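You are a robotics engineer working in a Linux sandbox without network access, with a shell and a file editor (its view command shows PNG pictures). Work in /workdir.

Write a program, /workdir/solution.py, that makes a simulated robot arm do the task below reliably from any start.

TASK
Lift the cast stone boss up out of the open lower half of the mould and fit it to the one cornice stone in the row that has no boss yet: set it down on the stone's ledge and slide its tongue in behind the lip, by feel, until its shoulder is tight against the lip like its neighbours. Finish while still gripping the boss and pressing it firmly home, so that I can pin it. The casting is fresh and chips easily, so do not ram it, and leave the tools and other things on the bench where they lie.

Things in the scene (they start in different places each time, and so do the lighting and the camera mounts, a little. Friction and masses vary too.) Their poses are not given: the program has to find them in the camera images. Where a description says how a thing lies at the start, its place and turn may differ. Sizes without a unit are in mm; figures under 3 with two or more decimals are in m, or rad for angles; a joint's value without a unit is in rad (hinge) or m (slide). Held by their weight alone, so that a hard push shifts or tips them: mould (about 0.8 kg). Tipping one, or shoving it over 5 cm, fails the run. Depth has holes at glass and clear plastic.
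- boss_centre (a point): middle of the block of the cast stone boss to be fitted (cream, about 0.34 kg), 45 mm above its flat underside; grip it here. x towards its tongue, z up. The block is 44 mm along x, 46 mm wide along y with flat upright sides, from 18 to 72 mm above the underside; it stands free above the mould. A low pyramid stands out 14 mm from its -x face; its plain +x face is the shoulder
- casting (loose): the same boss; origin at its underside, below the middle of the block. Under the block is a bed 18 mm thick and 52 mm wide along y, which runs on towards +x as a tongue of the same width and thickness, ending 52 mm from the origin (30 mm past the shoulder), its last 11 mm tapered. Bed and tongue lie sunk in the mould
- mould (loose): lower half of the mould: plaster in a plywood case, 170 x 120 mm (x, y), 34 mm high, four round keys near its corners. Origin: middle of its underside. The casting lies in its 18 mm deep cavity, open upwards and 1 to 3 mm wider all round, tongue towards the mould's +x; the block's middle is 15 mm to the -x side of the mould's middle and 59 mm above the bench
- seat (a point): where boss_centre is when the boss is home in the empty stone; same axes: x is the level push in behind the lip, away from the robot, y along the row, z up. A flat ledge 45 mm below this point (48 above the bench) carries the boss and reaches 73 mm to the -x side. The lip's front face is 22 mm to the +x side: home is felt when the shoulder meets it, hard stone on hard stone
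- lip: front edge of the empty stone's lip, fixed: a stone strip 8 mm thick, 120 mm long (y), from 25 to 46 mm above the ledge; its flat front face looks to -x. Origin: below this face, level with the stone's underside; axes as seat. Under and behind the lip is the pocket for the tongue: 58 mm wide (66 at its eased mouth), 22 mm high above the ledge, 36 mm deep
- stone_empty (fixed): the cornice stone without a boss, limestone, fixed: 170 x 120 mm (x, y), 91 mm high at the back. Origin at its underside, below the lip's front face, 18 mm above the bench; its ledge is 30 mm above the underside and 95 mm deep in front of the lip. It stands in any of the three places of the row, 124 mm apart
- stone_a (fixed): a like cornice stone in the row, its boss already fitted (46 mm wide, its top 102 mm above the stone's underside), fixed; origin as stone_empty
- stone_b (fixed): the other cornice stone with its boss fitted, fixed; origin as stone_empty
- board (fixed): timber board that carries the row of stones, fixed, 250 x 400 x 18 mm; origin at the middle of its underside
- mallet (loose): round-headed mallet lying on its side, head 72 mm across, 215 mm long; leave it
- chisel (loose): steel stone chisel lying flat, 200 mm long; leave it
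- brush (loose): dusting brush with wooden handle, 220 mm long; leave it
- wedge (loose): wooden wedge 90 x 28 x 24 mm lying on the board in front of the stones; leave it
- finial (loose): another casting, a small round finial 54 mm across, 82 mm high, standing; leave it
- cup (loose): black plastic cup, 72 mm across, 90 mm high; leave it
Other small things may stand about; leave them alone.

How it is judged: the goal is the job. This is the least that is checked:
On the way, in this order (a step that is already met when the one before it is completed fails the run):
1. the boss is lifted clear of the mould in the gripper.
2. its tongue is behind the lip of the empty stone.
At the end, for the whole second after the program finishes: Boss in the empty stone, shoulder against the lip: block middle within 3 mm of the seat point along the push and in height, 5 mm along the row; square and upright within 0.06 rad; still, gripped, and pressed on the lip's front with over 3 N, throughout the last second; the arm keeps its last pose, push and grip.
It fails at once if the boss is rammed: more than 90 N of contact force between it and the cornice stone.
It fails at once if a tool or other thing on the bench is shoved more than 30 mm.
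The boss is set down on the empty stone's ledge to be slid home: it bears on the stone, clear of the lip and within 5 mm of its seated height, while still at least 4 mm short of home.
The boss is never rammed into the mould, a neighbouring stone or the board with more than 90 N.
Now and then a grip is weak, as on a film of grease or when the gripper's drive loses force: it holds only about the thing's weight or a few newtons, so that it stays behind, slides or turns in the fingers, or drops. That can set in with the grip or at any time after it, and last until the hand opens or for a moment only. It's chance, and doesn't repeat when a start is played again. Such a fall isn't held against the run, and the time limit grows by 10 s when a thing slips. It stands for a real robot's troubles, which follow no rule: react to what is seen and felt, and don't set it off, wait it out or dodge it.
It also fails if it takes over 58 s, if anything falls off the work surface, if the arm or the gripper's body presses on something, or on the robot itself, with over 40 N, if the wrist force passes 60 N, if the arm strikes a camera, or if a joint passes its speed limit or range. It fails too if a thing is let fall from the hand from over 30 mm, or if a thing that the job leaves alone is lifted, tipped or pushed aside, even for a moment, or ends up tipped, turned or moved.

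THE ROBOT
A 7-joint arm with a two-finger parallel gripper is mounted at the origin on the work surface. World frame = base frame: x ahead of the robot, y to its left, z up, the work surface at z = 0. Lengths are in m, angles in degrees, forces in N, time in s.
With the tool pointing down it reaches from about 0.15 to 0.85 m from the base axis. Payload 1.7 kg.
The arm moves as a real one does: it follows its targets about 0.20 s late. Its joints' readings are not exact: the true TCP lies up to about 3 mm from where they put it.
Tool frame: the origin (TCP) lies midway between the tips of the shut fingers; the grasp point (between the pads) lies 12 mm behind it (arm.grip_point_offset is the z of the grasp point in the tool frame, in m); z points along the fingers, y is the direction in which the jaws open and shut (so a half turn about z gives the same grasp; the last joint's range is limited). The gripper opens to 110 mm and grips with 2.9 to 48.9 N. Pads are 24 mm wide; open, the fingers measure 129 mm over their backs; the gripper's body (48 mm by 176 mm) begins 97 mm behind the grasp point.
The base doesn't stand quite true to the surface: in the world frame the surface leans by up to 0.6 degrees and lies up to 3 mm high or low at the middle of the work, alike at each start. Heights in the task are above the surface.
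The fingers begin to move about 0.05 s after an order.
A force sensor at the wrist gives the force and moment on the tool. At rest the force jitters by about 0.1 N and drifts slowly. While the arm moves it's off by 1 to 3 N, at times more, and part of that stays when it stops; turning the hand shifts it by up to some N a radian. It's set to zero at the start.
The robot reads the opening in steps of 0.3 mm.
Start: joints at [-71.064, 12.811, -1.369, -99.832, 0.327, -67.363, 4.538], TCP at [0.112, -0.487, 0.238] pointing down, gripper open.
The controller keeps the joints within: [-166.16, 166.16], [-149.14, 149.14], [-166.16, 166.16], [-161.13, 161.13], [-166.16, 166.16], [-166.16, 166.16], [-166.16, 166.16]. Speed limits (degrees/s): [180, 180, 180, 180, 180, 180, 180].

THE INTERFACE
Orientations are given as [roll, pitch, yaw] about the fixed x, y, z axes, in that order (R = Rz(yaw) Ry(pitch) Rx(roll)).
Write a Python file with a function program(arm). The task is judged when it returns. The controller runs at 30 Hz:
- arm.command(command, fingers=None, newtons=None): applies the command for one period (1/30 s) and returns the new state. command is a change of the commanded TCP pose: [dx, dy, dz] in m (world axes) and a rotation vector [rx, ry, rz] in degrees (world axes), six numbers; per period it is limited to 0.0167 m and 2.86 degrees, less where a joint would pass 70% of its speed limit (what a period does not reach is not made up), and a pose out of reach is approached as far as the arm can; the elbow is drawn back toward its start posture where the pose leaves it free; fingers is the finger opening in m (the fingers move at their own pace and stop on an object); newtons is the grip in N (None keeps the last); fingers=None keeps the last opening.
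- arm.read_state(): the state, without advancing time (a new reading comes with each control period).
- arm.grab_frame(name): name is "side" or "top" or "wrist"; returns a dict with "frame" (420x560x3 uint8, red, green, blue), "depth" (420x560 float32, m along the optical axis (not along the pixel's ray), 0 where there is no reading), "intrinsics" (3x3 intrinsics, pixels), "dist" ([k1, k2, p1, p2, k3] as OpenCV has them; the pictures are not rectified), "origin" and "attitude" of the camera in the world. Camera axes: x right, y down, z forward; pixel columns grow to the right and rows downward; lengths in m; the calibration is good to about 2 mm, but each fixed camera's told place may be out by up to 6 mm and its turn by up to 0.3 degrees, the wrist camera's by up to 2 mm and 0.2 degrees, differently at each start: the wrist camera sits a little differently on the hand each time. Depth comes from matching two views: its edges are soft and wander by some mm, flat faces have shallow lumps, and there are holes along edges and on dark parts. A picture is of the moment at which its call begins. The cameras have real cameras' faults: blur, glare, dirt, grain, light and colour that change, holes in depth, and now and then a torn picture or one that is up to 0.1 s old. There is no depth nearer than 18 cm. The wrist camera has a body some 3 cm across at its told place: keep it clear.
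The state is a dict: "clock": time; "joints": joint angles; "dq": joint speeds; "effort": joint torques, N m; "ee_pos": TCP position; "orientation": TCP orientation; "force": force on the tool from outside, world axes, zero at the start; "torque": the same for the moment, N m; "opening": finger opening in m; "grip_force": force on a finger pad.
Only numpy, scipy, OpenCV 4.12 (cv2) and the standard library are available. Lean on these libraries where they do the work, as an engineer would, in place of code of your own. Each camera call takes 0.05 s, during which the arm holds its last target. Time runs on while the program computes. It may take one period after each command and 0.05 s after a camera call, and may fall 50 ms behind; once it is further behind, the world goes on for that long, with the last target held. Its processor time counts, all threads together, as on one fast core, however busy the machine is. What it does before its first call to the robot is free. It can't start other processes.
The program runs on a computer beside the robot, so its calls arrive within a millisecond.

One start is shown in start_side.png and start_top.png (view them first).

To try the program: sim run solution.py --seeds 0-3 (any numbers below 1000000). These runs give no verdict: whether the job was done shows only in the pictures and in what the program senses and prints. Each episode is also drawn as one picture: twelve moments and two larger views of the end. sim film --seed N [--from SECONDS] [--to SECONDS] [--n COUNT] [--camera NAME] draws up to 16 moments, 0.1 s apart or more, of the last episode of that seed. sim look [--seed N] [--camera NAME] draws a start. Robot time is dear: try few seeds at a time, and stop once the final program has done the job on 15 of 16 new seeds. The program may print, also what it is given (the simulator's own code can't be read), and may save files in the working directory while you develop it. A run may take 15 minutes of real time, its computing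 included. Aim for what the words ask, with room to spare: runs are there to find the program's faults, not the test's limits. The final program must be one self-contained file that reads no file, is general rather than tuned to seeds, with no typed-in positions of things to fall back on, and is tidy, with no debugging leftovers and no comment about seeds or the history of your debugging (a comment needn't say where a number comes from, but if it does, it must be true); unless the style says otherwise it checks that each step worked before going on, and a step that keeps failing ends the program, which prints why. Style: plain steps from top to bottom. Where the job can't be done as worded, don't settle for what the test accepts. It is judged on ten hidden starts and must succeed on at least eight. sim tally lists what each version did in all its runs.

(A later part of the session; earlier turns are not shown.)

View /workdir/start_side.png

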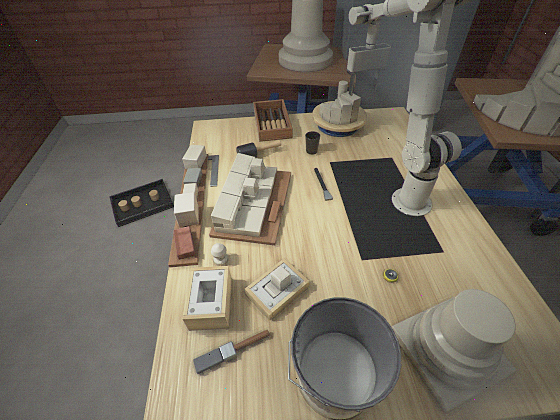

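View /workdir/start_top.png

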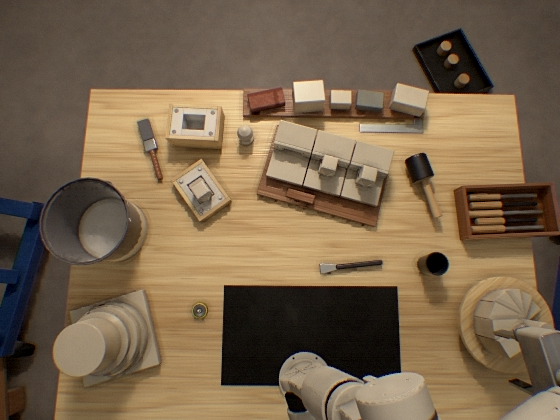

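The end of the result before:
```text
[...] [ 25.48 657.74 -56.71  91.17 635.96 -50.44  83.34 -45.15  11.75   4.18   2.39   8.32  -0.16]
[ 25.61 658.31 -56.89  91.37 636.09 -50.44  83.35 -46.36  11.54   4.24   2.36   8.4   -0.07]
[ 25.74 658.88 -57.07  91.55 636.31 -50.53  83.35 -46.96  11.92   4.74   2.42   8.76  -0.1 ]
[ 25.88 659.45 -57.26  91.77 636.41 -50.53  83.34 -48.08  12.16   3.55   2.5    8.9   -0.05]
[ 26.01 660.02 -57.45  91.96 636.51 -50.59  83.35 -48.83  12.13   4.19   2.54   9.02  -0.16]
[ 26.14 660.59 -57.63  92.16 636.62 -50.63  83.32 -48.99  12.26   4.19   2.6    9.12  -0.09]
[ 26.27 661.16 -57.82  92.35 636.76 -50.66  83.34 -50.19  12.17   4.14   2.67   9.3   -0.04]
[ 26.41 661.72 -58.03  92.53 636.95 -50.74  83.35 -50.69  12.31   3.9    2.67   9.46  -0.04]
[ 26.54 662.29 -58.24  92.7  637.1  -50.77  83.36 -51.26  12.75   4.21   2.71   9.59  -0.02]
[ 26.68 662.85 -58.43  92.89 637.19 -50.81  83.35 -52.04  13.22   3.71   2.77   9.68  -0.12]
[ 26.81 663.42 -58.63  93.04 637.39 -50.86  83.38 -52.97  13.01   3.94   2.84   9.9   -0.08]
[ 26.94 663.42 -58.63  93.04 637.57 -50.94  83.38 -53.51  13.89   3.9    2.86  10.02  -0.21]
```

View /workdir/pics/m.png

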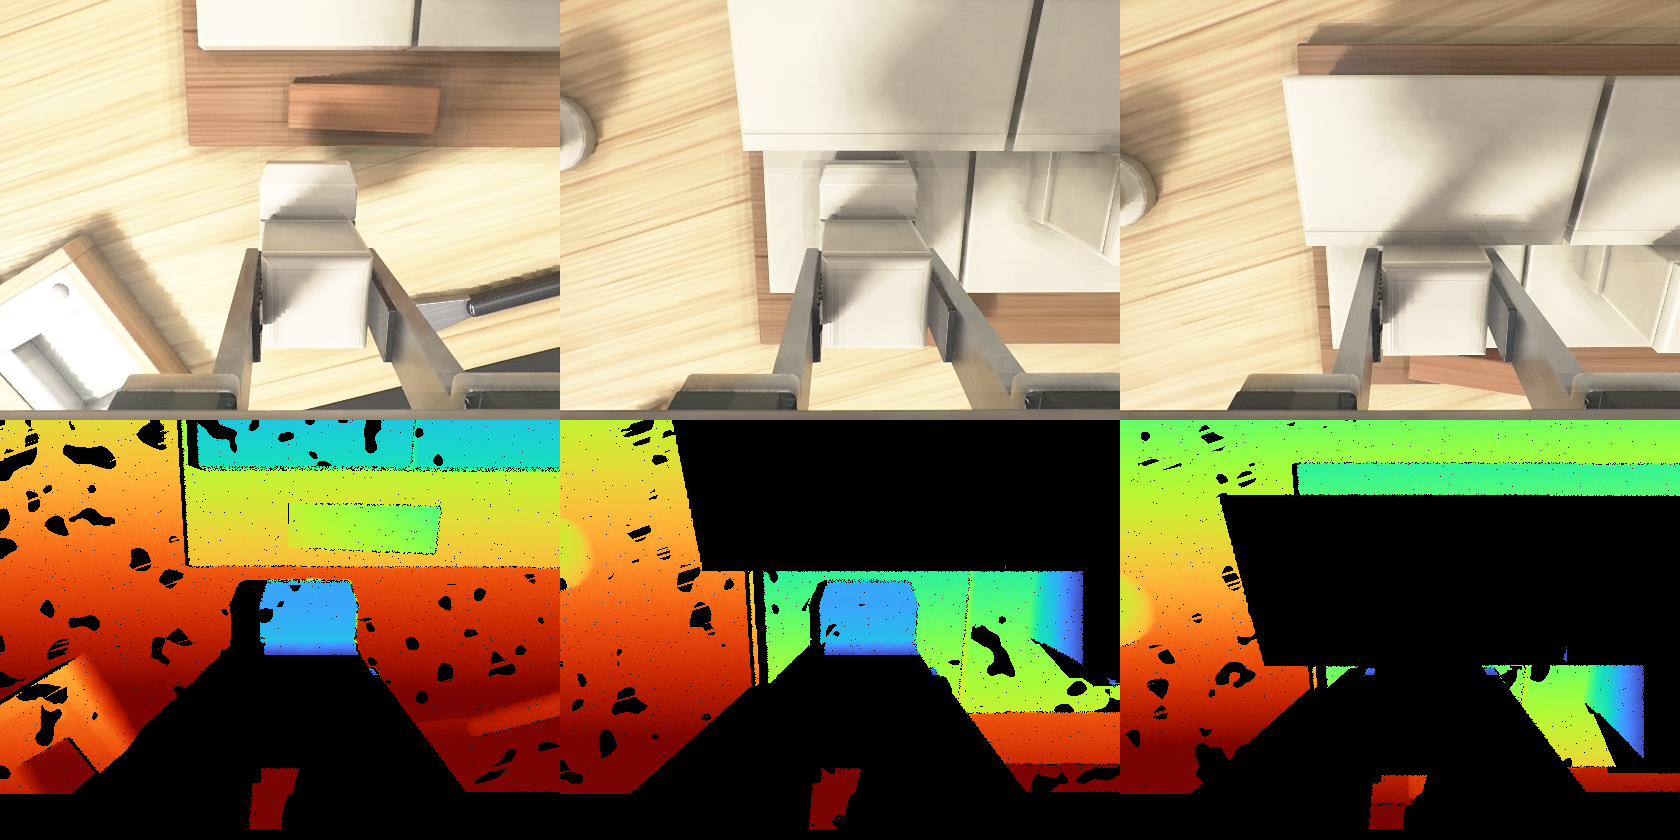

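```bash
cd /workdir; cat > solution.py <<'E'
"""Lift the cast boss out of its mould and slide it home in the empty cornice stone.

The top camera finds the mould and the row roughly. Solid models fitted to the wrist
camera's depth then give the poses of the stone and the boss. Setting down and sliding
home are done by feel. If the boss slips, it is put down, found again and gripped afresh.

Poses are 4x4 matrices; units are m, rad, N and s unless marked otherwise.
Boss frame: origin on the underside below the middle of the block, x towards the tongue.
Stone frame: origin on the ledge below the middle of the lip's front, x along the push.
"""
import cv2
import numpy as np
from scipy import ndimage
from scipy.optimize import least_squares
from scipy.spatial import ConvexHull
from scipy.spatial.transform import Rotation

PERIOD = 1 / 30
ATTEMPTS = 5

BLOCK_WIDTH = 0.046
BLOCK_MIDDLE = 0.045        # above the boss's underside
MOULD_HEIGHT = 0.034
CAVITY_FLOOR = 0.014        # above the bench
LEDGE_HEIGHT = 0.048        # above the bench
STONE_PITCH = 0.124

HOME_X = -0.022             # boss in the stone frame: shoulder on the lip
SET_DOWN_X = -0.062         # tongue 10 mm short of the lip
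LANE_X = -0.21              # carrying lane, in front of the board
HOME_TOLERANCE = 0.005      # between the home that is seen and the one that is felt
CLEARANCE = 0.015           # under the carried boss
SWEEP = 0.07                # radius kept free round the carried boss

OPEN = 0.080
GRIP_FORCE = 40.0
BEAR_FORCE = 4.0            # on the ledge
PRESS_FORCE = 15.0          # on the lip
BUMP_FORCE = 20.0           # ends a move that should have been free

CELL = 0.004                # height map of the bench
MAP_CORNER = np.array([0.1, -0.6])
MAP_SHAPE = (200, 300)

# Plan views as (x from, x to, half width, height above the bench), later over earlier.
MOULD_PLAN = [(-0.085, 0.115, 0.075, 0.0), (-0.07, 0.1, 0.06, MOULD_HEIGHT),
              (-0.022, 0.022, 0.023, 0.086), (-0.03, -0.022, 0.012, 0.066)]
ROW_PLAN = [(-0.12, 0.09, 0.2, 0.018), (-0.095, 0.0, 0.184, LEDGE_HEIGHT),
            (0.0, 0.075, 0.184, 0.102)]

# Convex solids as cross sections (x, half width, z from, z to), in mm.
BOSS_SOLIDS = [[(-22, 23, 0, 69), (-19, 20, 0, 72), (19, 20, 0, 72), (22, 23, 0, 69)],
               [(-22, 26, 0, 18), (41, 26, 0, 18), (52, 22, 0, 15)],
               [(-36, 0, 45, 45), (-22, 20, 24, 66), (0, 20, 24, 66)]]
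STONE_SOLIDS = [[(-95, 60, -30, 0), (75, 60, -30, 0)],
                [(0, 60, -30, 46), (75, 60, -30, 61)]]


class Setback(Exception):
    """A step did not work, but a fresh grip may mend it."""


class Failure(Exception):
    """The job cannot go on."""


# ---------------------------------------------------------------- geometry

def pose(x=0.0, y=0.0, z=0.0, roll=0.0, pitch=0.0, yaw=0.0):
    result = np.eye(4)
    result[:3, :3] = Rotation.from_euler("xyz", [roll, pitch, yaw]).as_matrix()
    result[:3, 3] = x, y, z
    return result


def into(frame, points):
    return (points - frame[:3, 3]) @ frame[:3, :3]


def out_of(frame, points):
    return points @ frame[:3, :3].T + frame[:3, 3]


def heading(frame):
    return np.arctan2(frame[1, 0], frame[0, 0])


def tilt(frame):
    return np.arccos(np.clip(frame[2, 2], -1, 1))


def turn_between(start, end):
    """Rotation vector, in world axes, from one pose to another."""
    return Rotation.from_matrix(end[:3, :3] @ start[:3, :3].T).as_rotvec()


def corners(sections):
    return np.array([(x, side * half, z) for x, half, *heights in sections
                     for side in (-1, 1) for z in heights]) / 1000


def faces(solids, x=0.0, y=0.0):
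    """A model: the face planes of each convex solid."""
    return [np.unique(ConvexHull(corners(s) + [x, y, 0]).equations.round(6), axis=0)
            for s in solids]


def distance(model, points):
    """Signed distance of points from a model's surface."""
    return np.min([(f[:, :3] @ points.T + f[:, 3:]).max(axis=0) for f in model], axis=0)


def thin(points, count):
    return points[::len(points) // count + 1]


def fit(model, points, frame, gates=(0.015, 0.005, 0.003), count=2500):
    """Refine a model's pose on the points near it; also give the share that lie on it."""
    points = thin(points, count)
    for gate in gates:
        near = into(frame, points)
        near = near[np.abs(distance(model, near)) < gate]
        if len(near) < 30:
            return frame, 0.0
        best = least_squares(lambda q: distance(model, into(pose(*q), near)), np.zeros(6),
                             loss="cauchy", f_scale=gate / 3, x_scale=[1, 1, 1, 20, 20, 20],
                             max_nfev=15, ftol=1e-3)
        frame = frame @ pose(*best.x)
    return frame, np.mean(np.abs(distance(model, into(frame, points))) < 0.002)


BOSS = faces(BOSS_SOLIDS)
BOSS_CORNERS = np.vstack([corners(s) for s in BOSS_SOLIDS])


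# ---------------------------------------------------------------- cameras

def point_image(shot):
    """World point of every pixel; NaN where there is no depth."""
    depth = np.where(shot["depth"] > 0, shot["depth"], np.nan)[..., None]
    pixels = np.indices(depth.shape[:2], np.float32)[::-1].reshape(2, -1).T.copy()
    rays = cv2.undistortPoints(pixels[:, None], shot["intrinsics"], shot["dist"])
    local = np.dstack([rays.reshape(*depth.shape[:2], 2) * depth, depth])
    return out_of(pose(*shot["origin"], *np.radians(shot["attitude"])), local)


def point_cloud(shot, nearest=0.0):
    return point_image(shot)[shot["depth"] > nearest]


class Bench:
    """Heights above the bench, as the top camera sees them."""

    def __init__(self, shot):
        points = point_cloud(shot)
        cells = self.cell(points)
        inside = ((cells > 0) & (cells < np.subtract(MAP_SHAPE, 1))).all(axis=1)
        keep = inside & (points[:, 2] > -0.03)
        points, cells = points[keep], cells[keep]
        terms = np.c_[points[:, :2], np.ones(len(points))]
        plane = np.zeros(3)
        for band in (0.02, 0.008, 0.004):
            flat = np.abs(points[:, 2] - terms @ plane) < band
            plane = np.linalg.lstsq(terms[flat], points[flat, 2], rcond=None)[0]
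        heights = np.full(MAP_SHAPE, -1.0)
        np.maximum.at(heights, tuple(cells.T), points[:, 2] - terms @ plane)
        self.seen = heights > -1
        self.heights = np.maximum(heights, 0).astype(np.float32)
        self.xy = np.moveaxis(np.indices(MAP_SHAPE), 0, -1) * CELL + MAP_CORNER

    @staticmethod
    def cell(points):
        cells = np.rint((points[:, :2] - MAP_CORNER) / CELL).astype(int)
        return np.clip(cells, 0, np.subtract(MAP_SHAPE, 1))

    def match(self, plan, yaws):
        """Pose on the bench at which a plan view fits best, and its rms height error."""
        reach = int(max(np.hypot(max(-x0, x1), half) for x0, x1, half, _ in plan) / CELL)
        u, v = np.mgrid[-reach:reach + 1, -reach:reach + 1] * CELL
        seen = self.seen.astype(np.float32)
        heights = np.minimum(self.heights, 0.15)

        def slide(image, kernel):
            return cv2.filter2D(image, -1, kernel, borderType=cv2.BORDER_CONSTANT)

        best, least = None, np.inf
        for yaw in yaws:
            x, y = u * np.cos(yaw) + v * np.sin(yaw), v * np.cos(yaw) - u * np.sin(yaw)
            shape, mask = np.zeros((2, *u.shape), np.float32)
            for x0, x1, half, height in plan:
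                part = (x >= x0) & (x <= x1) & (np.abs(y) <= half)
                shape[part], mask[part] = height, 1
            cover = slide(seen, mask)
            error = slide(heights ** 2, mask) - 2 * slide(heights, shape) + slide(seen, shape ** 2)
            error = np.where(cover > 0.7 * mask.sum(), error / np.maximum(cover, 1), np.inf)
            at = np.unravel_index(error.argmin(), MAP_SHAPE)
            if error[at] < least:
                best, least = pose(*self.xy[at], yaw=yaw), error[at]
        return best, np.sqrt(least)

    def within(self, point, radius):
        return np.linalg.norm(self.xy - point[:2], axis=2) < radius

    def highest(self, points, radius):
        """Height of the tallest thing within a radius of each point."""
        size = 2 * round(radius / CELL) + 1
        disc = cv2.getStructuringElement(cv2.MORPH_ELLIPSE, (size, size))
        return cv2.dilate(cv2.medianBlur(self.heights, 3), disc)[tuple(self.cell(points).T)]

    def bare_spot(self, point):
        """The nearest place with room to stand the boss on the bare bench."""
        spots = self.xy[self.seen]
        spots = spots[self.highest(spots, SWEEP) < 0.007]
        return spots[np.linalg.norm(spots - point[:2], axis=1).argmin()]


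# ---------------------------------------------------------------- the arm

class Hand:
    """Moves the tool, and keeps watch on the boss while it is held."""

    def __init__(self, arm):
        self.arm = arm
        self.state = arm.read_state()
        self.target = self.tool()
        # The tool's pose in the boss frame, for a grip on the middle of the block.
        self.grasp = pose(z=BLOCK_MIDDLE + arm.grip_point_offset, roll=np.pi)
        self.holding = False
        self.tongue = None      # depth picture of the held tongue
        self.last_glance = 0.0

    def tool(self):
        return pose(*self.state["ee_pos"], *np.radians(self.state["orientation"]))

    def boss(self):
        """Where the boss is if it sits in the fingers as intended."""
        return self.tool() @ np.linalg.inv(self.grasp)

    def step(self, target=None, **fingers):
        target = self.target if target is None else target
        command = np.r_[target[:3, 3] - self.target[:3, 3],
                        np.degrees(turn_between(self.target, target))]
        self.state = self.arm.command(command, **fingers)
        self.target = target
        if self.holding:
            self.check_grip()

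    def nudge(self, velocity):
        self.step(pose(*np.multiply(velocity, PERIOD)) @ self.target)

    def wait(self, seconds, **fingers):
        for _ in range(round(seconds / PERIOD)):
            self.step(**fingers)

    def move(self, goal, speed=0.3):
        """Go in a straight line, easing in and out; stop at a bump."""
        start, force = self.target, self.state["force"]
        shift, turn = goal[:3, 3] - start[:3, 3], turn_between(start, goal)
        duration = 1.5 * max(np.linalg.norm(shift) / (speed * 1.3), np.linalg.norm(turn) / 1.1, 0.15)
        for phase in np.linspace(0, 1, int(duration / PERIOD) + 2)[1:]:
            share = phase * phase * (3 - 2 * phase)
            target = pose(*(start[:3, 3] + share * shift))
            target[:3, :3] = Rotation.from_rotvec(share * turn).as_matrix() @ start[:3, :3]
            self.step(target)
            if np.linalg.norm(self.state["force"] - force) > BUMP_FORCE:
                raise Setback("the hand bumped into something")

    def settle(self):
        """Let the arm catch up, and check that it got where it was sent."""
        self.wait(0.4)
        if (np.linalg.norm(self.state["ee_pos"] - self.target[:3, 3]) > 0.008
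                or np.linalg.norm(turn_between(self.tool(), self.target)) > 0.05):
            self.target = self.tool()
            raise Setback("the arm did not reach its pose")

    def check_grip(self):
        if self.state["opening"] < BLOCK_WIDTH - 0.004:
            raise Setback("the boss is out of the fingers")
        if self.state["grip_force"] < GRIP_FORCE / 3:
            raise Setback("the grip has lost its force")
        if self.tongue is not None and self.state["clock"] > self.last_glance + 0.25:
            self.last_glance = self.state["clock"]
            if self.tongue_moved() and self.tongue_moved():
                raise Setback("the boss has shifted in the fingers")

    def watch_tongue(self):
        shot = self.arm.grab_frame("wrist")
        x, y, z = np.moveaxis(into(self.boss(), point_image(shot)), 2, 0)
        on_tongue = (np.abs(x - 0.038) < 0.01) & (np.abs(y) < 0.018) & (np.abs(z - 0.018) < 0.006)
        if on_tongue.sum() < 100:
            raise Setback("the tongue is not where it should be in the hand")
        self.tongue = np.where(on_tongue, shot["depth"], 0)

    def tongue_moved(self):
        depth = self.arm.grab_frame("wrist")["depth"]
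        both = (self.tongue > 0) & (depth > 0)
        return both.sum() < 30 or np.median(np.abs(depth - self.tongue)[both]) > 0.003

    def let_go(self):
        self.holding, self.tongue = False, None
        self.wait(0.6, fingers=OPEN)


# ---------------------------------------------------------------- the steps

def survey(arm):
    """Map the bench; give rough poses of the boss and the empty stone, and its place in the row."""
    for _ in range(3):
        bench = Bench(arm.grab_frame("top"))
        mould, mould_error = bench.match(MOULD_PLAN, np.radians(np.arange(-180, 180, 8)))
        row, row_error = bench.match(ROW_PLAN, np.radians(np.arange(-60, 61, 4)))
        if mould_error > 0.014 or row_error > 0.03:
            continue
        stones = [row @ pose(y=(i - 1) * STONE_PITCH, z=LEDGE_HEIGHT) for i in range(3)]
        seats = [bench.within((stone @ pose(HOME_X))[:3, 3], 0.015) & bench.seen for stone in stones]
        empty = [i for i in range(3) if np.median(bench.heights[seats[i]]) < LEDGE_HEIGHT + 0.03]
        if len(empty) == 1:
            # The map is to show only what stays put, so the boss is taken off it.
            under_boss = bench.within(mould[:3, 3], 0.05)
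            bench.heights[under_boss] = np.minimum(bench.heights[under_boss], MOULD_HEIGHT)
            return bench, mould @ pose(z=CAVITY_FLOOR), stones[empty[0]], empty[0]
    raise Failure("cannot see the mould with its boss and a row with one empty stone")


def measure_stone(hand, rough, place):
    """Look at the lip from in front and fit the whole row to the picture."""
    row = []
    for i in range(3):
        y = (i - place) * STONE_PITCH
        row += faces(STONE_SOLIDS, y=y) + (faces(BOSS_SOLIDS, HOME_X, y) if i != place else [])
    hand.move(pose(z=0.05) @ hand.target)
    hand.move(rough @ pose(-0.07, 0, 0.14, roll=np.pi, pitch=-0.3))
    hand.settle()
    for _ in range(3):
        points = point_cloud(hand.arm.grab_frame("wrist"), nearest=0.2)
        region = (np.abs(into(rough, points) - [-0.01, 0, 0.035]) < [0.09, 0.17, 0.045]).all(axis=1)
        stone, share = fit(row, points[region], rough, count=5000)
        if share > 0.8 and tilt(stone) < 0.03:
            return stone
    raise Failure("cannot measure the empty stone")


def height_above_bench(stone, points):
    return into(stone, points)[..., 2] + LEDGE_HEIGHT


def boss_points(shot, bench, stone, near):
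    """The largest lump near a given pose that is not on the map of the bench."""
    points = point_cloud(shot, nearest=0.2)
    points = points[np.linalg.norm(points[:, :2] - near[:2, 3], axis=1) < 0.15]
    points = points[height_above_bench(stone, points) > bench.highest(points, 0.012) + 0.008]
    cells = tuple(bench.cell(points).T)
    filled = np.zeros(MAP_SHAPE, int)
    np.add.at(filled, cells, 1)
    lumps = ndimage.label(filled > 3)[0][cells]
    if np.count_nonzero(lumps) < 300:
        return None
    return points[lumps == np.bincount(lumps[lumps > 0]).argmax()]


def find_boss(hand, bench, stone, guess):
    """Look down on the place where the boss should be and measure how it lies."""
    for height in (0.15, 0.15, 0.2):
        view = pose(*guess[:2, 3], yaw=heading(guess)) @ pose(-0.02, 0, guess[2, 3] + height, roll=np.pi)
        hand.move(view)
        hand.settle()
        points = boss_points(hand.arm.grab_frame("wrist"), bench, stone, guess)
        if points is None:
            continue
        boss, share = fit(BOSS, points, guess)
        if share > 0.9:
            return boss
        guess = pose(*(points.mean(axis=0) - [0, 0, 0.06]), yaw=heading(guess))
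    raise Failure("cannot find the boss")


def grip(hand, boss):
    """Come down on the block and close on its flat sides."""
    hand.step(fingers=OPEN)
    hand.move(boss @ pose(z=0.055) @ hand.grasp)
    hand.move(boss @ hand.grasp, speed=0.08)
    hand.settle()
    hand.wait(0.7, fingers=0.0, newtons=GRIP_FORCE)
    if abs(hand.state["opening"] - BLOCK_WIDTH) > 0.003:
        raise Setback("the fingers did not close on the block")
    hand.holding = True


def stands_on_ledge(boss, stone):
    """Whether the boss is already on the ledge and in line with the pocket."""
    x, y, z = into(stone, boss[:3, 3])
    return (x > SET_DOWN_X - 0.015 and abs(y) < 0.008 and abs(z) < 0.005
            and np.linalg.norm(turn_between(stone, boss)) < 0.1)


def carry(hand, bench, stone, place):
    """Lift the boss and take it, low, along the front of the row and in over the ledge."""
    hand.watch_tongue()
    start = into(stone, hand.boss()[:3, 3])
    row_middle = (1 - place) * STONE_PITCH
    lane_start = np.clip(start[1], row_middle - 0.25, row_middle + 0.25)
    corner, front = np.array([[LANE_X, lane_start, 0], [LANE_X, 0, 0]])
    route = np.vstack([np.linspace(start, corner), np.linspace(corner, front)])
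    tallest = bench.highest(out_of(stone, route), SWEEP).max() - LEDGE_HEIGHT
    z = max(tallest, start[2] + 0.02, 0) + CLEARANCE
    hand.move(pose(z=z - start[2]) @ hand.target, speed=0.08)
    hand.wait(0.1)
    for x, y, _ in (corner, front):
        hand.move(stone @ pose(x, y, z) @ hand.grasp, speed=0.25)
    hand.move(stone @ pose(SET_DOWN_X, 0, CLEARANCE) @ hand.grasp, speed=0.2)
    hand.settle()


def measure_grasp(hand):
    """The tool's pose in the boss frame, from a picture of the held tongue and shoulder."""
    for _ in range(3):
        points = into(hand.boss(), point_cloud(hand.arm.grab_frame("wrist")))
        region = (np.abs(points - [0.037, 0, 0.03]) < [0.021, 0.029, 0.025]).all(axis=1)
        seen, share = fit(BOSS, points[region], pose(), gates=(0.008, 0.003))
        if share > 0.8 and tilt(seen) < 0.07 and np.linalg.norm(seen[:3, 3]) < 0.006:
            # The flat pads leave the boss free to turn about y only.
            pitch = Rotation.from_matrix(seen[:3, :3]).as_euler("xyz")[1]
            return np.linalg.inv(pose(*seen[:3, 3], pitch=pitch)) @ hand.grasp
    raise Setback("the boss does not sit true in the fingers")


def boss_in_stone(hand, stone, grasp):
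    return into(stone, (hand.tool() @ np.linalg.inv(grasp))[:3, 3])


def resting_force(hand):
    readings = []
    for _ in range(5):
        hand.step()
        readings.append(hand.state["force"])
    return np.mean(readings, axis=0)


def set_down(hand, stone, grasp):
    """Lower the boss until the ledge bears it; give the force reading when hanging free."""
    hand.move(stone @ pose(SET_DOWN_X, 0, 0.004) @ grasp, speed=0.03)
    hand.wait(0.2)
    hand.tongue = None
    zero = resting_force(hand)
    for _ in range(round(3 / PERIOD)):
        hand.nudge(-0.005 * stone[:3, 2])
        height = boss_in_stone(hand, stone, grasp)[2]
        bearing = (hand.state["force"] - zero) @ stone[:3, 2]
        if bearing > BEAR_FORCE and abs(height) < 0.003:
            return zero
        if bearing > BUMP_FORCE or height < -0.004:
            break
    raise Setback("the ledge was not felt where it should be")


def press_home(hand, stone, grasp, zero):
    """Slide the boss along the ledge, giving way sideways, until it presses on the lip."""
    axes = stone[:3, :3]
    ledge = boss_in_stone(hand, stone, grasp)[2]
    steady = 0.0
    for _ in range(round(8 / PERIOD)):
        x, _, z = boss_in_stone(hand, stone, grasp)
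        back, side, up = (hand.state["force"] - zero) @ axes * [-1, 1, 1]
        if x > HOME_X + HOME_TOLERANCE:
            raise Setback("the fingers slid along the boss")
        if x < HOME_X - HOME_TOLERANCE and back > PRESS_FORCE:
            raise Setback("the tongue jammed short of home")
        steady = steady + PERIOD if abs(back - PRESS_FORCE) < 2 and x > HOME_X - HOME_TOLERANCE else 0.0
        if steady > 0.6:
            return back
        top_speed = 0.02 if x < HOME_X - 0.012 else 0.008
        forward = np.clip(0.002 * (PRESS_FORCE - back), -top_speed, top_speed)
        if x > HOME_X - HOME_TOLERANCE:
            forward = np.clip(0.001 * (PRESS_FORCE - back), -top_speed, top_speed)
        rise = np.clip(0.0003 * (up - BEAR_FORCE), -0.003, 0.003 if z < ledge + 0.001 else 0)
        hand.nudge(axes @ [forward, np.clip(0.0003 * side, -0.003, 0.003), rise])
    raise Setback("the boss did not come to press steadily on the lip")


def lower_by_feel(hand, lowest):
    """Go down until something bears the load, or the tool reaches the given height."""
    zero = resting_force(hand)
    while hand.target[2, 3] > lowest and (hand.state["force"] - zero)[2] < BEAR_FORCE + 1:
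        hand.nudge([0, 0, -0.025])
    hand.move(hand.tool())


def release_safely(hand, bench, stone, picked):
    """After a setback, put the boss down if it is still held; give a guess at its pose."""
    was_holding, hand.holding = hand.holding, False
    hand.move(hand.tool())
    hand.wait(0.3)
    boss = hand.boss()
    if was_holding and hand.state["opening"] > BLOCK_WIDTH - 0.004:
        x, y, _ = into(stone, boss[:3, 3])
        if np.linalg.norm(boss[:2, 3] - picked[:2, 3]) < 0.005:
            rest = picked
        elif x > SET_DOWN_X - 0.02 and abs(y) < 0.02:
            rest = stone @ pose(max(x, SET_DOWN_X), y)
        else:
            rest = pose(*bench.bare_spot(boss[:3, 3]), yaw=heading(boss))
            rest[2, 3] -= height_above_bench(stone, rest[:3, 3])
        if np.linalg.norm(boss[:2, 3] - rest[:2, 3]) > 0.005:
            hand.move(pose(*(rest[:2, 3] - boss[:2, 3]), 0.01) @ hand.target, speed=0.15)
            hand.wait(0.2)
        lower_by_feel(hand, (rest @ hand.grasp)[2, 3] - 0.002)
    hand.let_go()
    guess = hand.boss()
    hand.move(pose(z=0.08) @ hand.target)
    return pose(*guess[:3, 3], yaw=heading(guess))


def fit_boss(arm):
    bench, guess, rough_stone, place = survey(arm)
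    hand = Hand(arm)
    stone = measure_stone(hand, rough_stone, place)
    for _ in range(ATTEMPTS):
        boss = find_boss(hand, bench, stone, guess)
        try:
            grasp, zero = hand.grasp, resting_force(hand)
            grip(hand, boss)
            if not stands_on_ledge(boss, stone):
                carry(hand, bench, stone, place)
                grasp = measure_grasp(hand)
                zero = set_down(hand, stone, grasp)
            return press_home(hand, stone, grasp, zero)
        except Setback as setback:
            print(f"At {hand.state['clock']:.1f} s {setback}; gripping afresh.")
            guess = release_safely(hand, bench, stone, boss)
    raise Failure(f"the boss is not home after {ATTEMPTS} attempts")


def program(arm):
    try:
        push = fit_boss(arm)
    except (Failure, Setback) as reason:
        print(f"Stopped: {reason}.")
    else:
        print(f"The boss is home, gripped and pressed on the lip with {push:.0f} N.")
E
cat > dev/harness.py <<'E'

# ======== development harness
import pickle as _pk, time as _t
np.set_printoptions(suppress=True,linewidth=200,precision=1)
def _show(T): return np.r_[T[:3,3]*1000,Rotation.from_matrix(T[:3,:3]).as_euler('xyz',degrees=True)]
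_D={}
def _wrap(name):
    f=globals()[name]
    def g(*a,**k):
        _D['phase']=name; _D['t0']=_D['arm'].read_state()['clock']; _D['n'][name]=_D['n'].get(name,0)+1
        r=f(*a,**k); s=_D['arm'].read_state(); x=''
        if isinstance(r,np.ndarray) and r.shape==(4,4): x=_show(r)
        if name=='measure_stone': _D['stone']=r
        if name=='survey': _D['bench']=r[0].heights
        if name in('set_down','press_home'): x=(boss_in_stone(*a[:3])*1000, _show(np.linalg.inv(a[1])@a[0].tool()@np.linalg.inv(a[2]))[3:],(s['force']-(r if name=='set_down' else a[3]))@a[1][:3,:3])
        print('  %.1f'%s['clock'],name,x); return r
    globals()[name]=g
for _n in 'survey measure_stone find_boss grip carry measure_grasp set_down press_home release_safely stand_up'.split():
    if _n in globals(): _wrap(_n)
class _Arm:
    def __init__(s,a): s.a=a; s.grip_point_offset=a.grip_point_offset; s.log=[]; s.fr=[]; s.on=None; s.done=False; s.f=None; s.n=None
    def read_state(s): return s.a.read_state()
    def grab_frame(s,n):
        f=s.a.grab_frame(n); s.fr.append((_D['phase'],s.a.read_state(),f if _D['phase'] not in('carry','set_down') else {'depth':f['depth'][140:260,220:400].copy()})); return f
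    def command(s,c,fingers=None,newtons=None):
        st=s.a.read_state(); t=st['clock']
        if fingers is not None: s.f=fingers
        if newtons is not None: s.n=newtons
        if FAULT and not s.done and s.on is None and _D['phase']==FAULT['phase'] and FAULT['when'](t-_D['t0'],into(_D['stone'],st['ee_pos'])): s.on=t; print('  INJECT',round(t,1),into(_D['stone'],st['ee_pos'])*1000)
        if s.on is not None and not s.done:
            if t>s.on+FAULT['dur'] or s.f>0: s.done=True; fingers,newtons=s.f,s.n
            elif FAULT['kind']=='weak': newtons=2.9
            else: fingers=FAULT.get('gap',.05)
        r=s.a.command(c,fingers=fingers,newtons=newtons)
        if s.on is not None and not s.done and FAULT.get('hide',True): r=dict(r,grip_force=40.)
        s.log.append(np.r_[r['clock'],r['ee_pos'],r['force'],r['opening'],r['grip_force'],r['joints']]); return r
_program=program
def program(arm):
    global FAULT
    a=_Arm(arm); _D.update(arm=a,n={},phase='')
    key=int(abs(arm.grab_frame('top')['origin'][0])*1e5)
    if isinstance(FAULT,list):
        import os
        i=int(open('data/ctr').read()); open('data/ctr','w').write(str(i+1)); FAULT=FAULT[i%len(FAULT)]; print('  fault',FAULT.get('name'))
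    try: _program(a)
    finally:
        print('  key',key); _pk.dump({'log':np.array(a.log),'fr':a.fr,'stone':_D.get('stone'),'bench':_D.get('bench')},open('data/run_%d.pkl'%key,'wb'))
E
cat > dev/run.sh <<'E'
#!/bin/bash
# usage: run.sh seeds 'FAULT expr'
cd /workdir; echo 0 > data/ctr
(cat solution.py; echo "FAULT=${2:-None}"; cat dev/harness.py) > dev/h.py; sim run dev/h.py --seeds $1
E
chmod +x dev/run.sh; dev/run.sh 4-7
```

```text
seed 4: ran (20.84 s, 0.56 s of it while the program computed)
  peaks (forces smoothed over 0.04 s; joint_speed as a share of its limit): {'wrist_N': 15.31, 'joint_speed': 0.18}
  printed:
      0.6 survey 
      3.7 measure_stone [ 675.7 -147.3   47.4    0.    -0.3  -14.4]
      6.0 find_boss [474.2 312.7  11.7  -0.3  -0.8  14. ]
      8.3 grip 
      13.4 carry 
      13.4 measure_grasp [  0.   -0.   33.9 180.   -1.1   0. ]
      15.6 set_down (array([-61.7,  -0.3,  -0.4]), array([-0. , -0.1,  0. ]), array([-0.6,  0.3,  4.3]))
      19.5 press_home (array([-23.3,  -0.5,  -0.6]), array([-0. ,  0.7, -0.1]), array([-14.3,   0.4,   7.4]))
    The boss is home, gripped and pressed on the lip with 14 N.
      key 27140
seed 5: ran (21.71 s, 0.54 s of it while the program computed)
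  peaks (forces smoothed over 0.04 s; joint_speed as a share of its limit): {'wrist_N': 15.59, 'joint_speed': 0.2}
  printed:
      0.6 survey 
      3.4 measure_stone [ 656.3 -275.9   48.     0.    -0.3   -8.8]
      5.8 find_boss [454.7 230.   12.3  -0.5  -0.3  30.5]
      8.1 grip 
      14.0 carry 
      14.1 measure_grasp [ -0.4   0.3  33.9 180.   -0.7   0. ]
      16.4 set_down (array([-61.7,  -0.4,  -0.6]), array([-0. , -0.1,  0. ]), array([-0.7,  0.5,  4.9]))
      20.4 press_home (array([-22.9,  -0.6,  -0.7]), array([ 0. ,  0.8, -0.1]), array([-14.4,   1.6,   6.7]))
    The boss is home, gripped and pressed on the lip with 14 N.
      key 25848
seed 6: ran (22.16 s, 0.89 s of it while the program computed)
  peaks (forces smoothed over 0.04 s; joint_speed as a share of its limit): {'wrist_N': 14.8, 'joint_speed': 0.36}
  printed:
      0.9 survey 
      3.7 measure_stone [ 631.1 -269.4   50.     0.1   -0.2   -6.1]
      6.3 find_boss [544.9 288.5  15.4  -0.1  -1.  -29.3]
      8.7 grip 
      14.5 carry 
      14.5 measure_grasp [  0.4   0.9  33.9 180.   -1.2   0. ]
      16.8 set_down (array([-61.7,  -0.4,  -0.4]), array([-0. , -0.1, -0. ]), array([-0.6,  0.8,  4.5]))
      20.9 press_home (array([-22. ,  -0.5,  -0.4]), array([ 0. ,  0.7, -0. ]), array([-14. ,   1.5,   6.9]))
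    The boss is home, gripped and pressed on the lip with 14 N.
      key 25058
seed 7: ran (20.19 s, 0.71 s of it while the program computed)
  peaks (forces smoothed over 0.04 s; joint_speed as a share of its limit): {'wrist_N': 14.81, 'joint_speed': 0.39}
  printed:
      0.8 survey 
      3.7 measure_stone [ 598.7 -145.6   49.1   -0.1   -0.2  -10.3]
      5.6 find_boss [422.1 230.9  13.9   0.3  -0.7 -26.7]
      8.0 grip 
      12.6 carry 
      12.6 measure_grasp [  0.4   0.1  34.  180.   -1.    0. ]
      14.9 set_down (array([-61.8,  -0.3,  -0.3]), array([ 0. , -0.1,  0. ]), array([-1. ,  0. ,  4.8]))
      18.9 press_home (array([-22.5,  -0.2,  -0.4]), array([ 0. ,  0.7, -0. ]), array([-13.8,   0.6,   7.5]))
    The boss is home, gripped and pressed on the lip with 14 N.
      key 23971
seed 4 drawn, picture: /workdir/pics/film_15_4.png
seed 5 drawn, picture: /workdir/pics/film_15_5.png
seed 6 drawn, picture: /workdir/pics/film_15_6.png
seed 7 drawn, picture: /workdir/pics/film_15_7.png
4 run
```

View /workdir/pics/film_15_5.png

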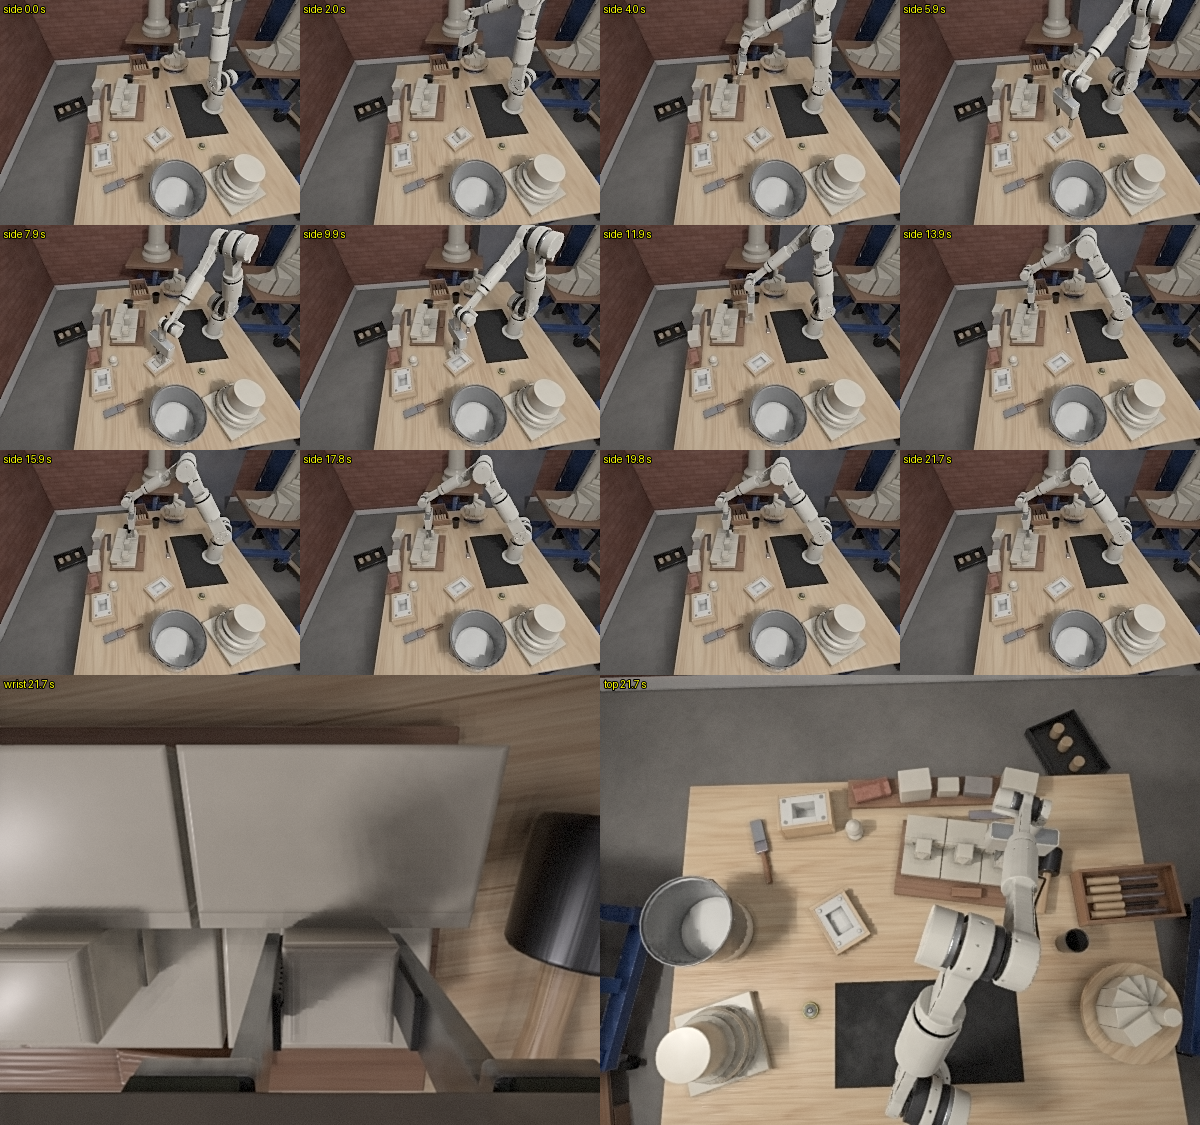

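```bash
cd /workdir; dev/run.sh 8-13 "[dict(name='weak lift',phase='carry',kind='weak',dur=99,when=lambda t,p:True),
dict(name='drop in lift',phase='carry',kind='drop',dur=.3,when=lambda t,p:p[2]>.03),
dict(name='drop leaving mould',phase='carry',kind='drop',dur=.3,when=lambda t,p:t>1.75),
dict(name='drop lane',phase='carry',kind='drop',dur=.3,when=lambda t,p:p[1]<.08),
dict(name='drop wedge',phase='carry',kind='drop',dur=.3,when=lambda t,p:p[1]<.02 and p[0]>-.15),
dict(name='weak slide',phase='press_home',kind='weak',dur=99,when=lambda t,p:t>.5)]"
```

```text
seed 8: ran (26.99 s, 0.79 s of it while the program computed)
  peaks (forces smoothed over 0.04 s; joint_speed as a share of its limit): {'wrist_N': 16.51, 'joint_speed': 0.44}
  printed:
      fault weak lift
      0.8 survey 
      4.2 measure_stone [557.   64.7  49.5  -0.2  -0.3   5.7]
      5.9 find_boss [431.9 371.9  13.8  -0.1  -0.7 -27.9]
      8.3 grip 
      INJECT 8.3 [-94.4 318.    0.1]
      12.9 carry 
      12.9 measure_grasp [  0.8  -0.1  33.9 180.   -1.1   0. ]
      15.2 set_down (array([-61.4,  -0.3,  -0.6]), array([ 0. , -0.1, -0. ]), array([-0.4, -0.1,  5.7]))
    At 18.8 s the fingers slid along the boss; gripping afresh.
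      20.7 release_safely [542.7  62.1  48.5   0.    0.    5.7]
      21.4 find_boss [534.1  60.9  48.5  -0.4  -0.3   5.9]
      23.8 grip 
      25.7 press_home (array([-23.1,  -1.7,   0. ]), array([-0.2,  0.8,  0.2]), array([-14. ,   0.5,   7.1]))
    The boss is home, gripped and pressed on the lip with 14 N.
      key 25459
seed 9: ran (28.12 s, 1.1 s of it while the program computed)
  peaks (forces smoothed over 0.04 s; joint_speed as a share of its limit): {'wrist_N': 14.96, 'joint_speed': 0.23}
  printed:
      fault drop in lift
      1.1 survey 
      4.1 measure_stone [ 669.  -198.1   48.    -0.1   -0.4    5.3]
      6.3 find_boss [537.1 237.7  13.2  -0.2  -0.6  23. ]
      8.7 grip 
      INJECT 9.4 [-90.8 445.4  32. ]
    At 9.6 s the boss has shifted in the fingers; gripping afresh.
      11.2 release_safely [537.9 237.1  56.5   0.    0.   23. ]
      12.5 find_boss [536.5 236.5  13.1  -0.6  -0.5  22.1]
      14.9 grip 
      20.4 carry 
      20.5 measure_grasp [  0.    0.9  33.7 180.   -0.8   0. ]
      22.8 set_down (array([-61.6,  -0.4,   0.2]), array([-0. , -0.1, -0. ]), array([-0.3,  0.9,  5.3]))
      26.8 press_home (array([-22.9,  -0.3,   0. ]), array([ 0.1,  0.7, -0.2]), array([-14. ,   2.5,   6.4]))
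    The boss is home, gripped and pressed on the lip with 14 N.
      key 26951
seed 10: ran (15.2 s, 0.75 s of it while the program computed)
  peaks (forces smoothed over 0.04 s; joint_speed as a share of its limit): {'wrist_N': 3.41, 'joint_speed': 0.25}
  printed:
      fault drop leaving mould
      0.7 survey 
      3.4 measure_stone [ 628.3 -284.3   46.9    0.2   -0.2  -12.6]
      5.6 find_boss [575.8 174.   12.8  -0.1  -0.8 -15.9]
      8.0 grip 
      INJECT 9.8 [-208.   372.7   49.7]
    At 10.0 s the boss has shifted in the fingers; gripping afresh.
      11.6 release_safely [500.9 103.1  63.3   0.    0.  -12.5]
    Stopped: cannot find the boss.
      key 25109
seed 11: ran (16.02 s, 0.58 s of it while the program computed)
  peaks (forces smoothed over 0.04 s; joint_speed as a share of its limit): {'wrist_N': 5.07, 'joint_speed': 0.29}
  printed:
      fault drop lane
      0.5 survey 
      2.9 measure_stone [ 466.6 -214.1   46.8   -0.1   -0.2  -16.1]
      5.0 find_boss [434.2 236.6  12.8   0.1  -0.7  -1. ]
      7.4 grip 
      INJECT 10.6 [-209.6   78.4   49.3]
    At 10.9 s the boss has shifted in the fingers; gripping afresh.
      12.5 release_safely [ 271.1 -134.9   62.5    0.     0.   -16.2]
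    Stopped: cannot find the boss.
      key 26597
seed 12: ran (17.94 s, 0.66 s of it while the program computed)
  peaks (forces smoothed over 0.04 s; joint_speed as a share of its limit): {'wrist_N': 4.06, 'joint_speed': 0.2}
  printed:
      fault drop wedge
      0.7 survey 
      3.8 measure_stone [609.6 -93.8  50.2   0.1  -0.3 -11.7]
      5.8 find_boss [455.5 312.8  14.5  -0.2  -0.5  36.7]
      8.1 grip 
      INJECT 12.7 [-145.8   -0.    49.3]
    At 13.0 s the boss has shifted in the fingers; gripping afresh.
      14.6 release_safely [526.3 -76.6  66.4   0.    0.  -11.7]
    Stopped: cannot find the boss.
      key 26318
seed 13: ran (27.59 s, 0.61 s of it while the program computed)
  peaks (forces smoothed over 0.04 s; joint_speed as a share of its limit): {'wrist_N': 16.82, 'joint_speed': 0.2}
  printed:
      fault weak slide
      0.5 survey 
      4.1 measure_stone [675.2  15.8  51.2  -0.1  -0.4  -9.4]
      5.9 find_boss [498.1 282.4  15.1  -0.3  -0.7  37.6]
      8.2 grip 
      12.9 carry 
      13.0 measure_grasp [ -0.1   1.4  34.1 180.   -1.2   0. ]
      15.3 set_down (array([-61.6,  -0.3,  -0.8]), array([ 0. , -0.1, -0. ]), array([-0.9,  0. ,  4.8]))
      INJECT 15.9 [-55.9   1.1  33.1]
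    At 18.5 s the boss is out of the fingers; gripping afresh.
      19.9 release_safely [657.7  19.5  51.4   0.    0.   -9.4]
      20.7 find_boss [624.7  23.4  49.5  -0.2  -0.7 -10.3]
      23.0 grip 
      26.3 press_home (array([-22.4,  -1. ,  -0.5]), array([-0.2,  0.3, -0.8]), array([-13.9,  -0.1,   6.8]))
    The boss is home, gripped and pressed on the lip with 14 N.
      key 27875
seed 8 drawn, picture: /workdir/pics/film_21_8.png
seed 9 drawn, picture: /workdir/pics/film_21_9.png
seed 10 drawn, picture: /workdir/pics/film_21_10.png
seed 11 drawn, picture: /workdir/pics/film_21_11.png
seed 12 drawn, picture: /workdir/pics/film_21_12.png
seed 13 drawn, picture: /workdir/pics/film_21_13.png
6 run
```

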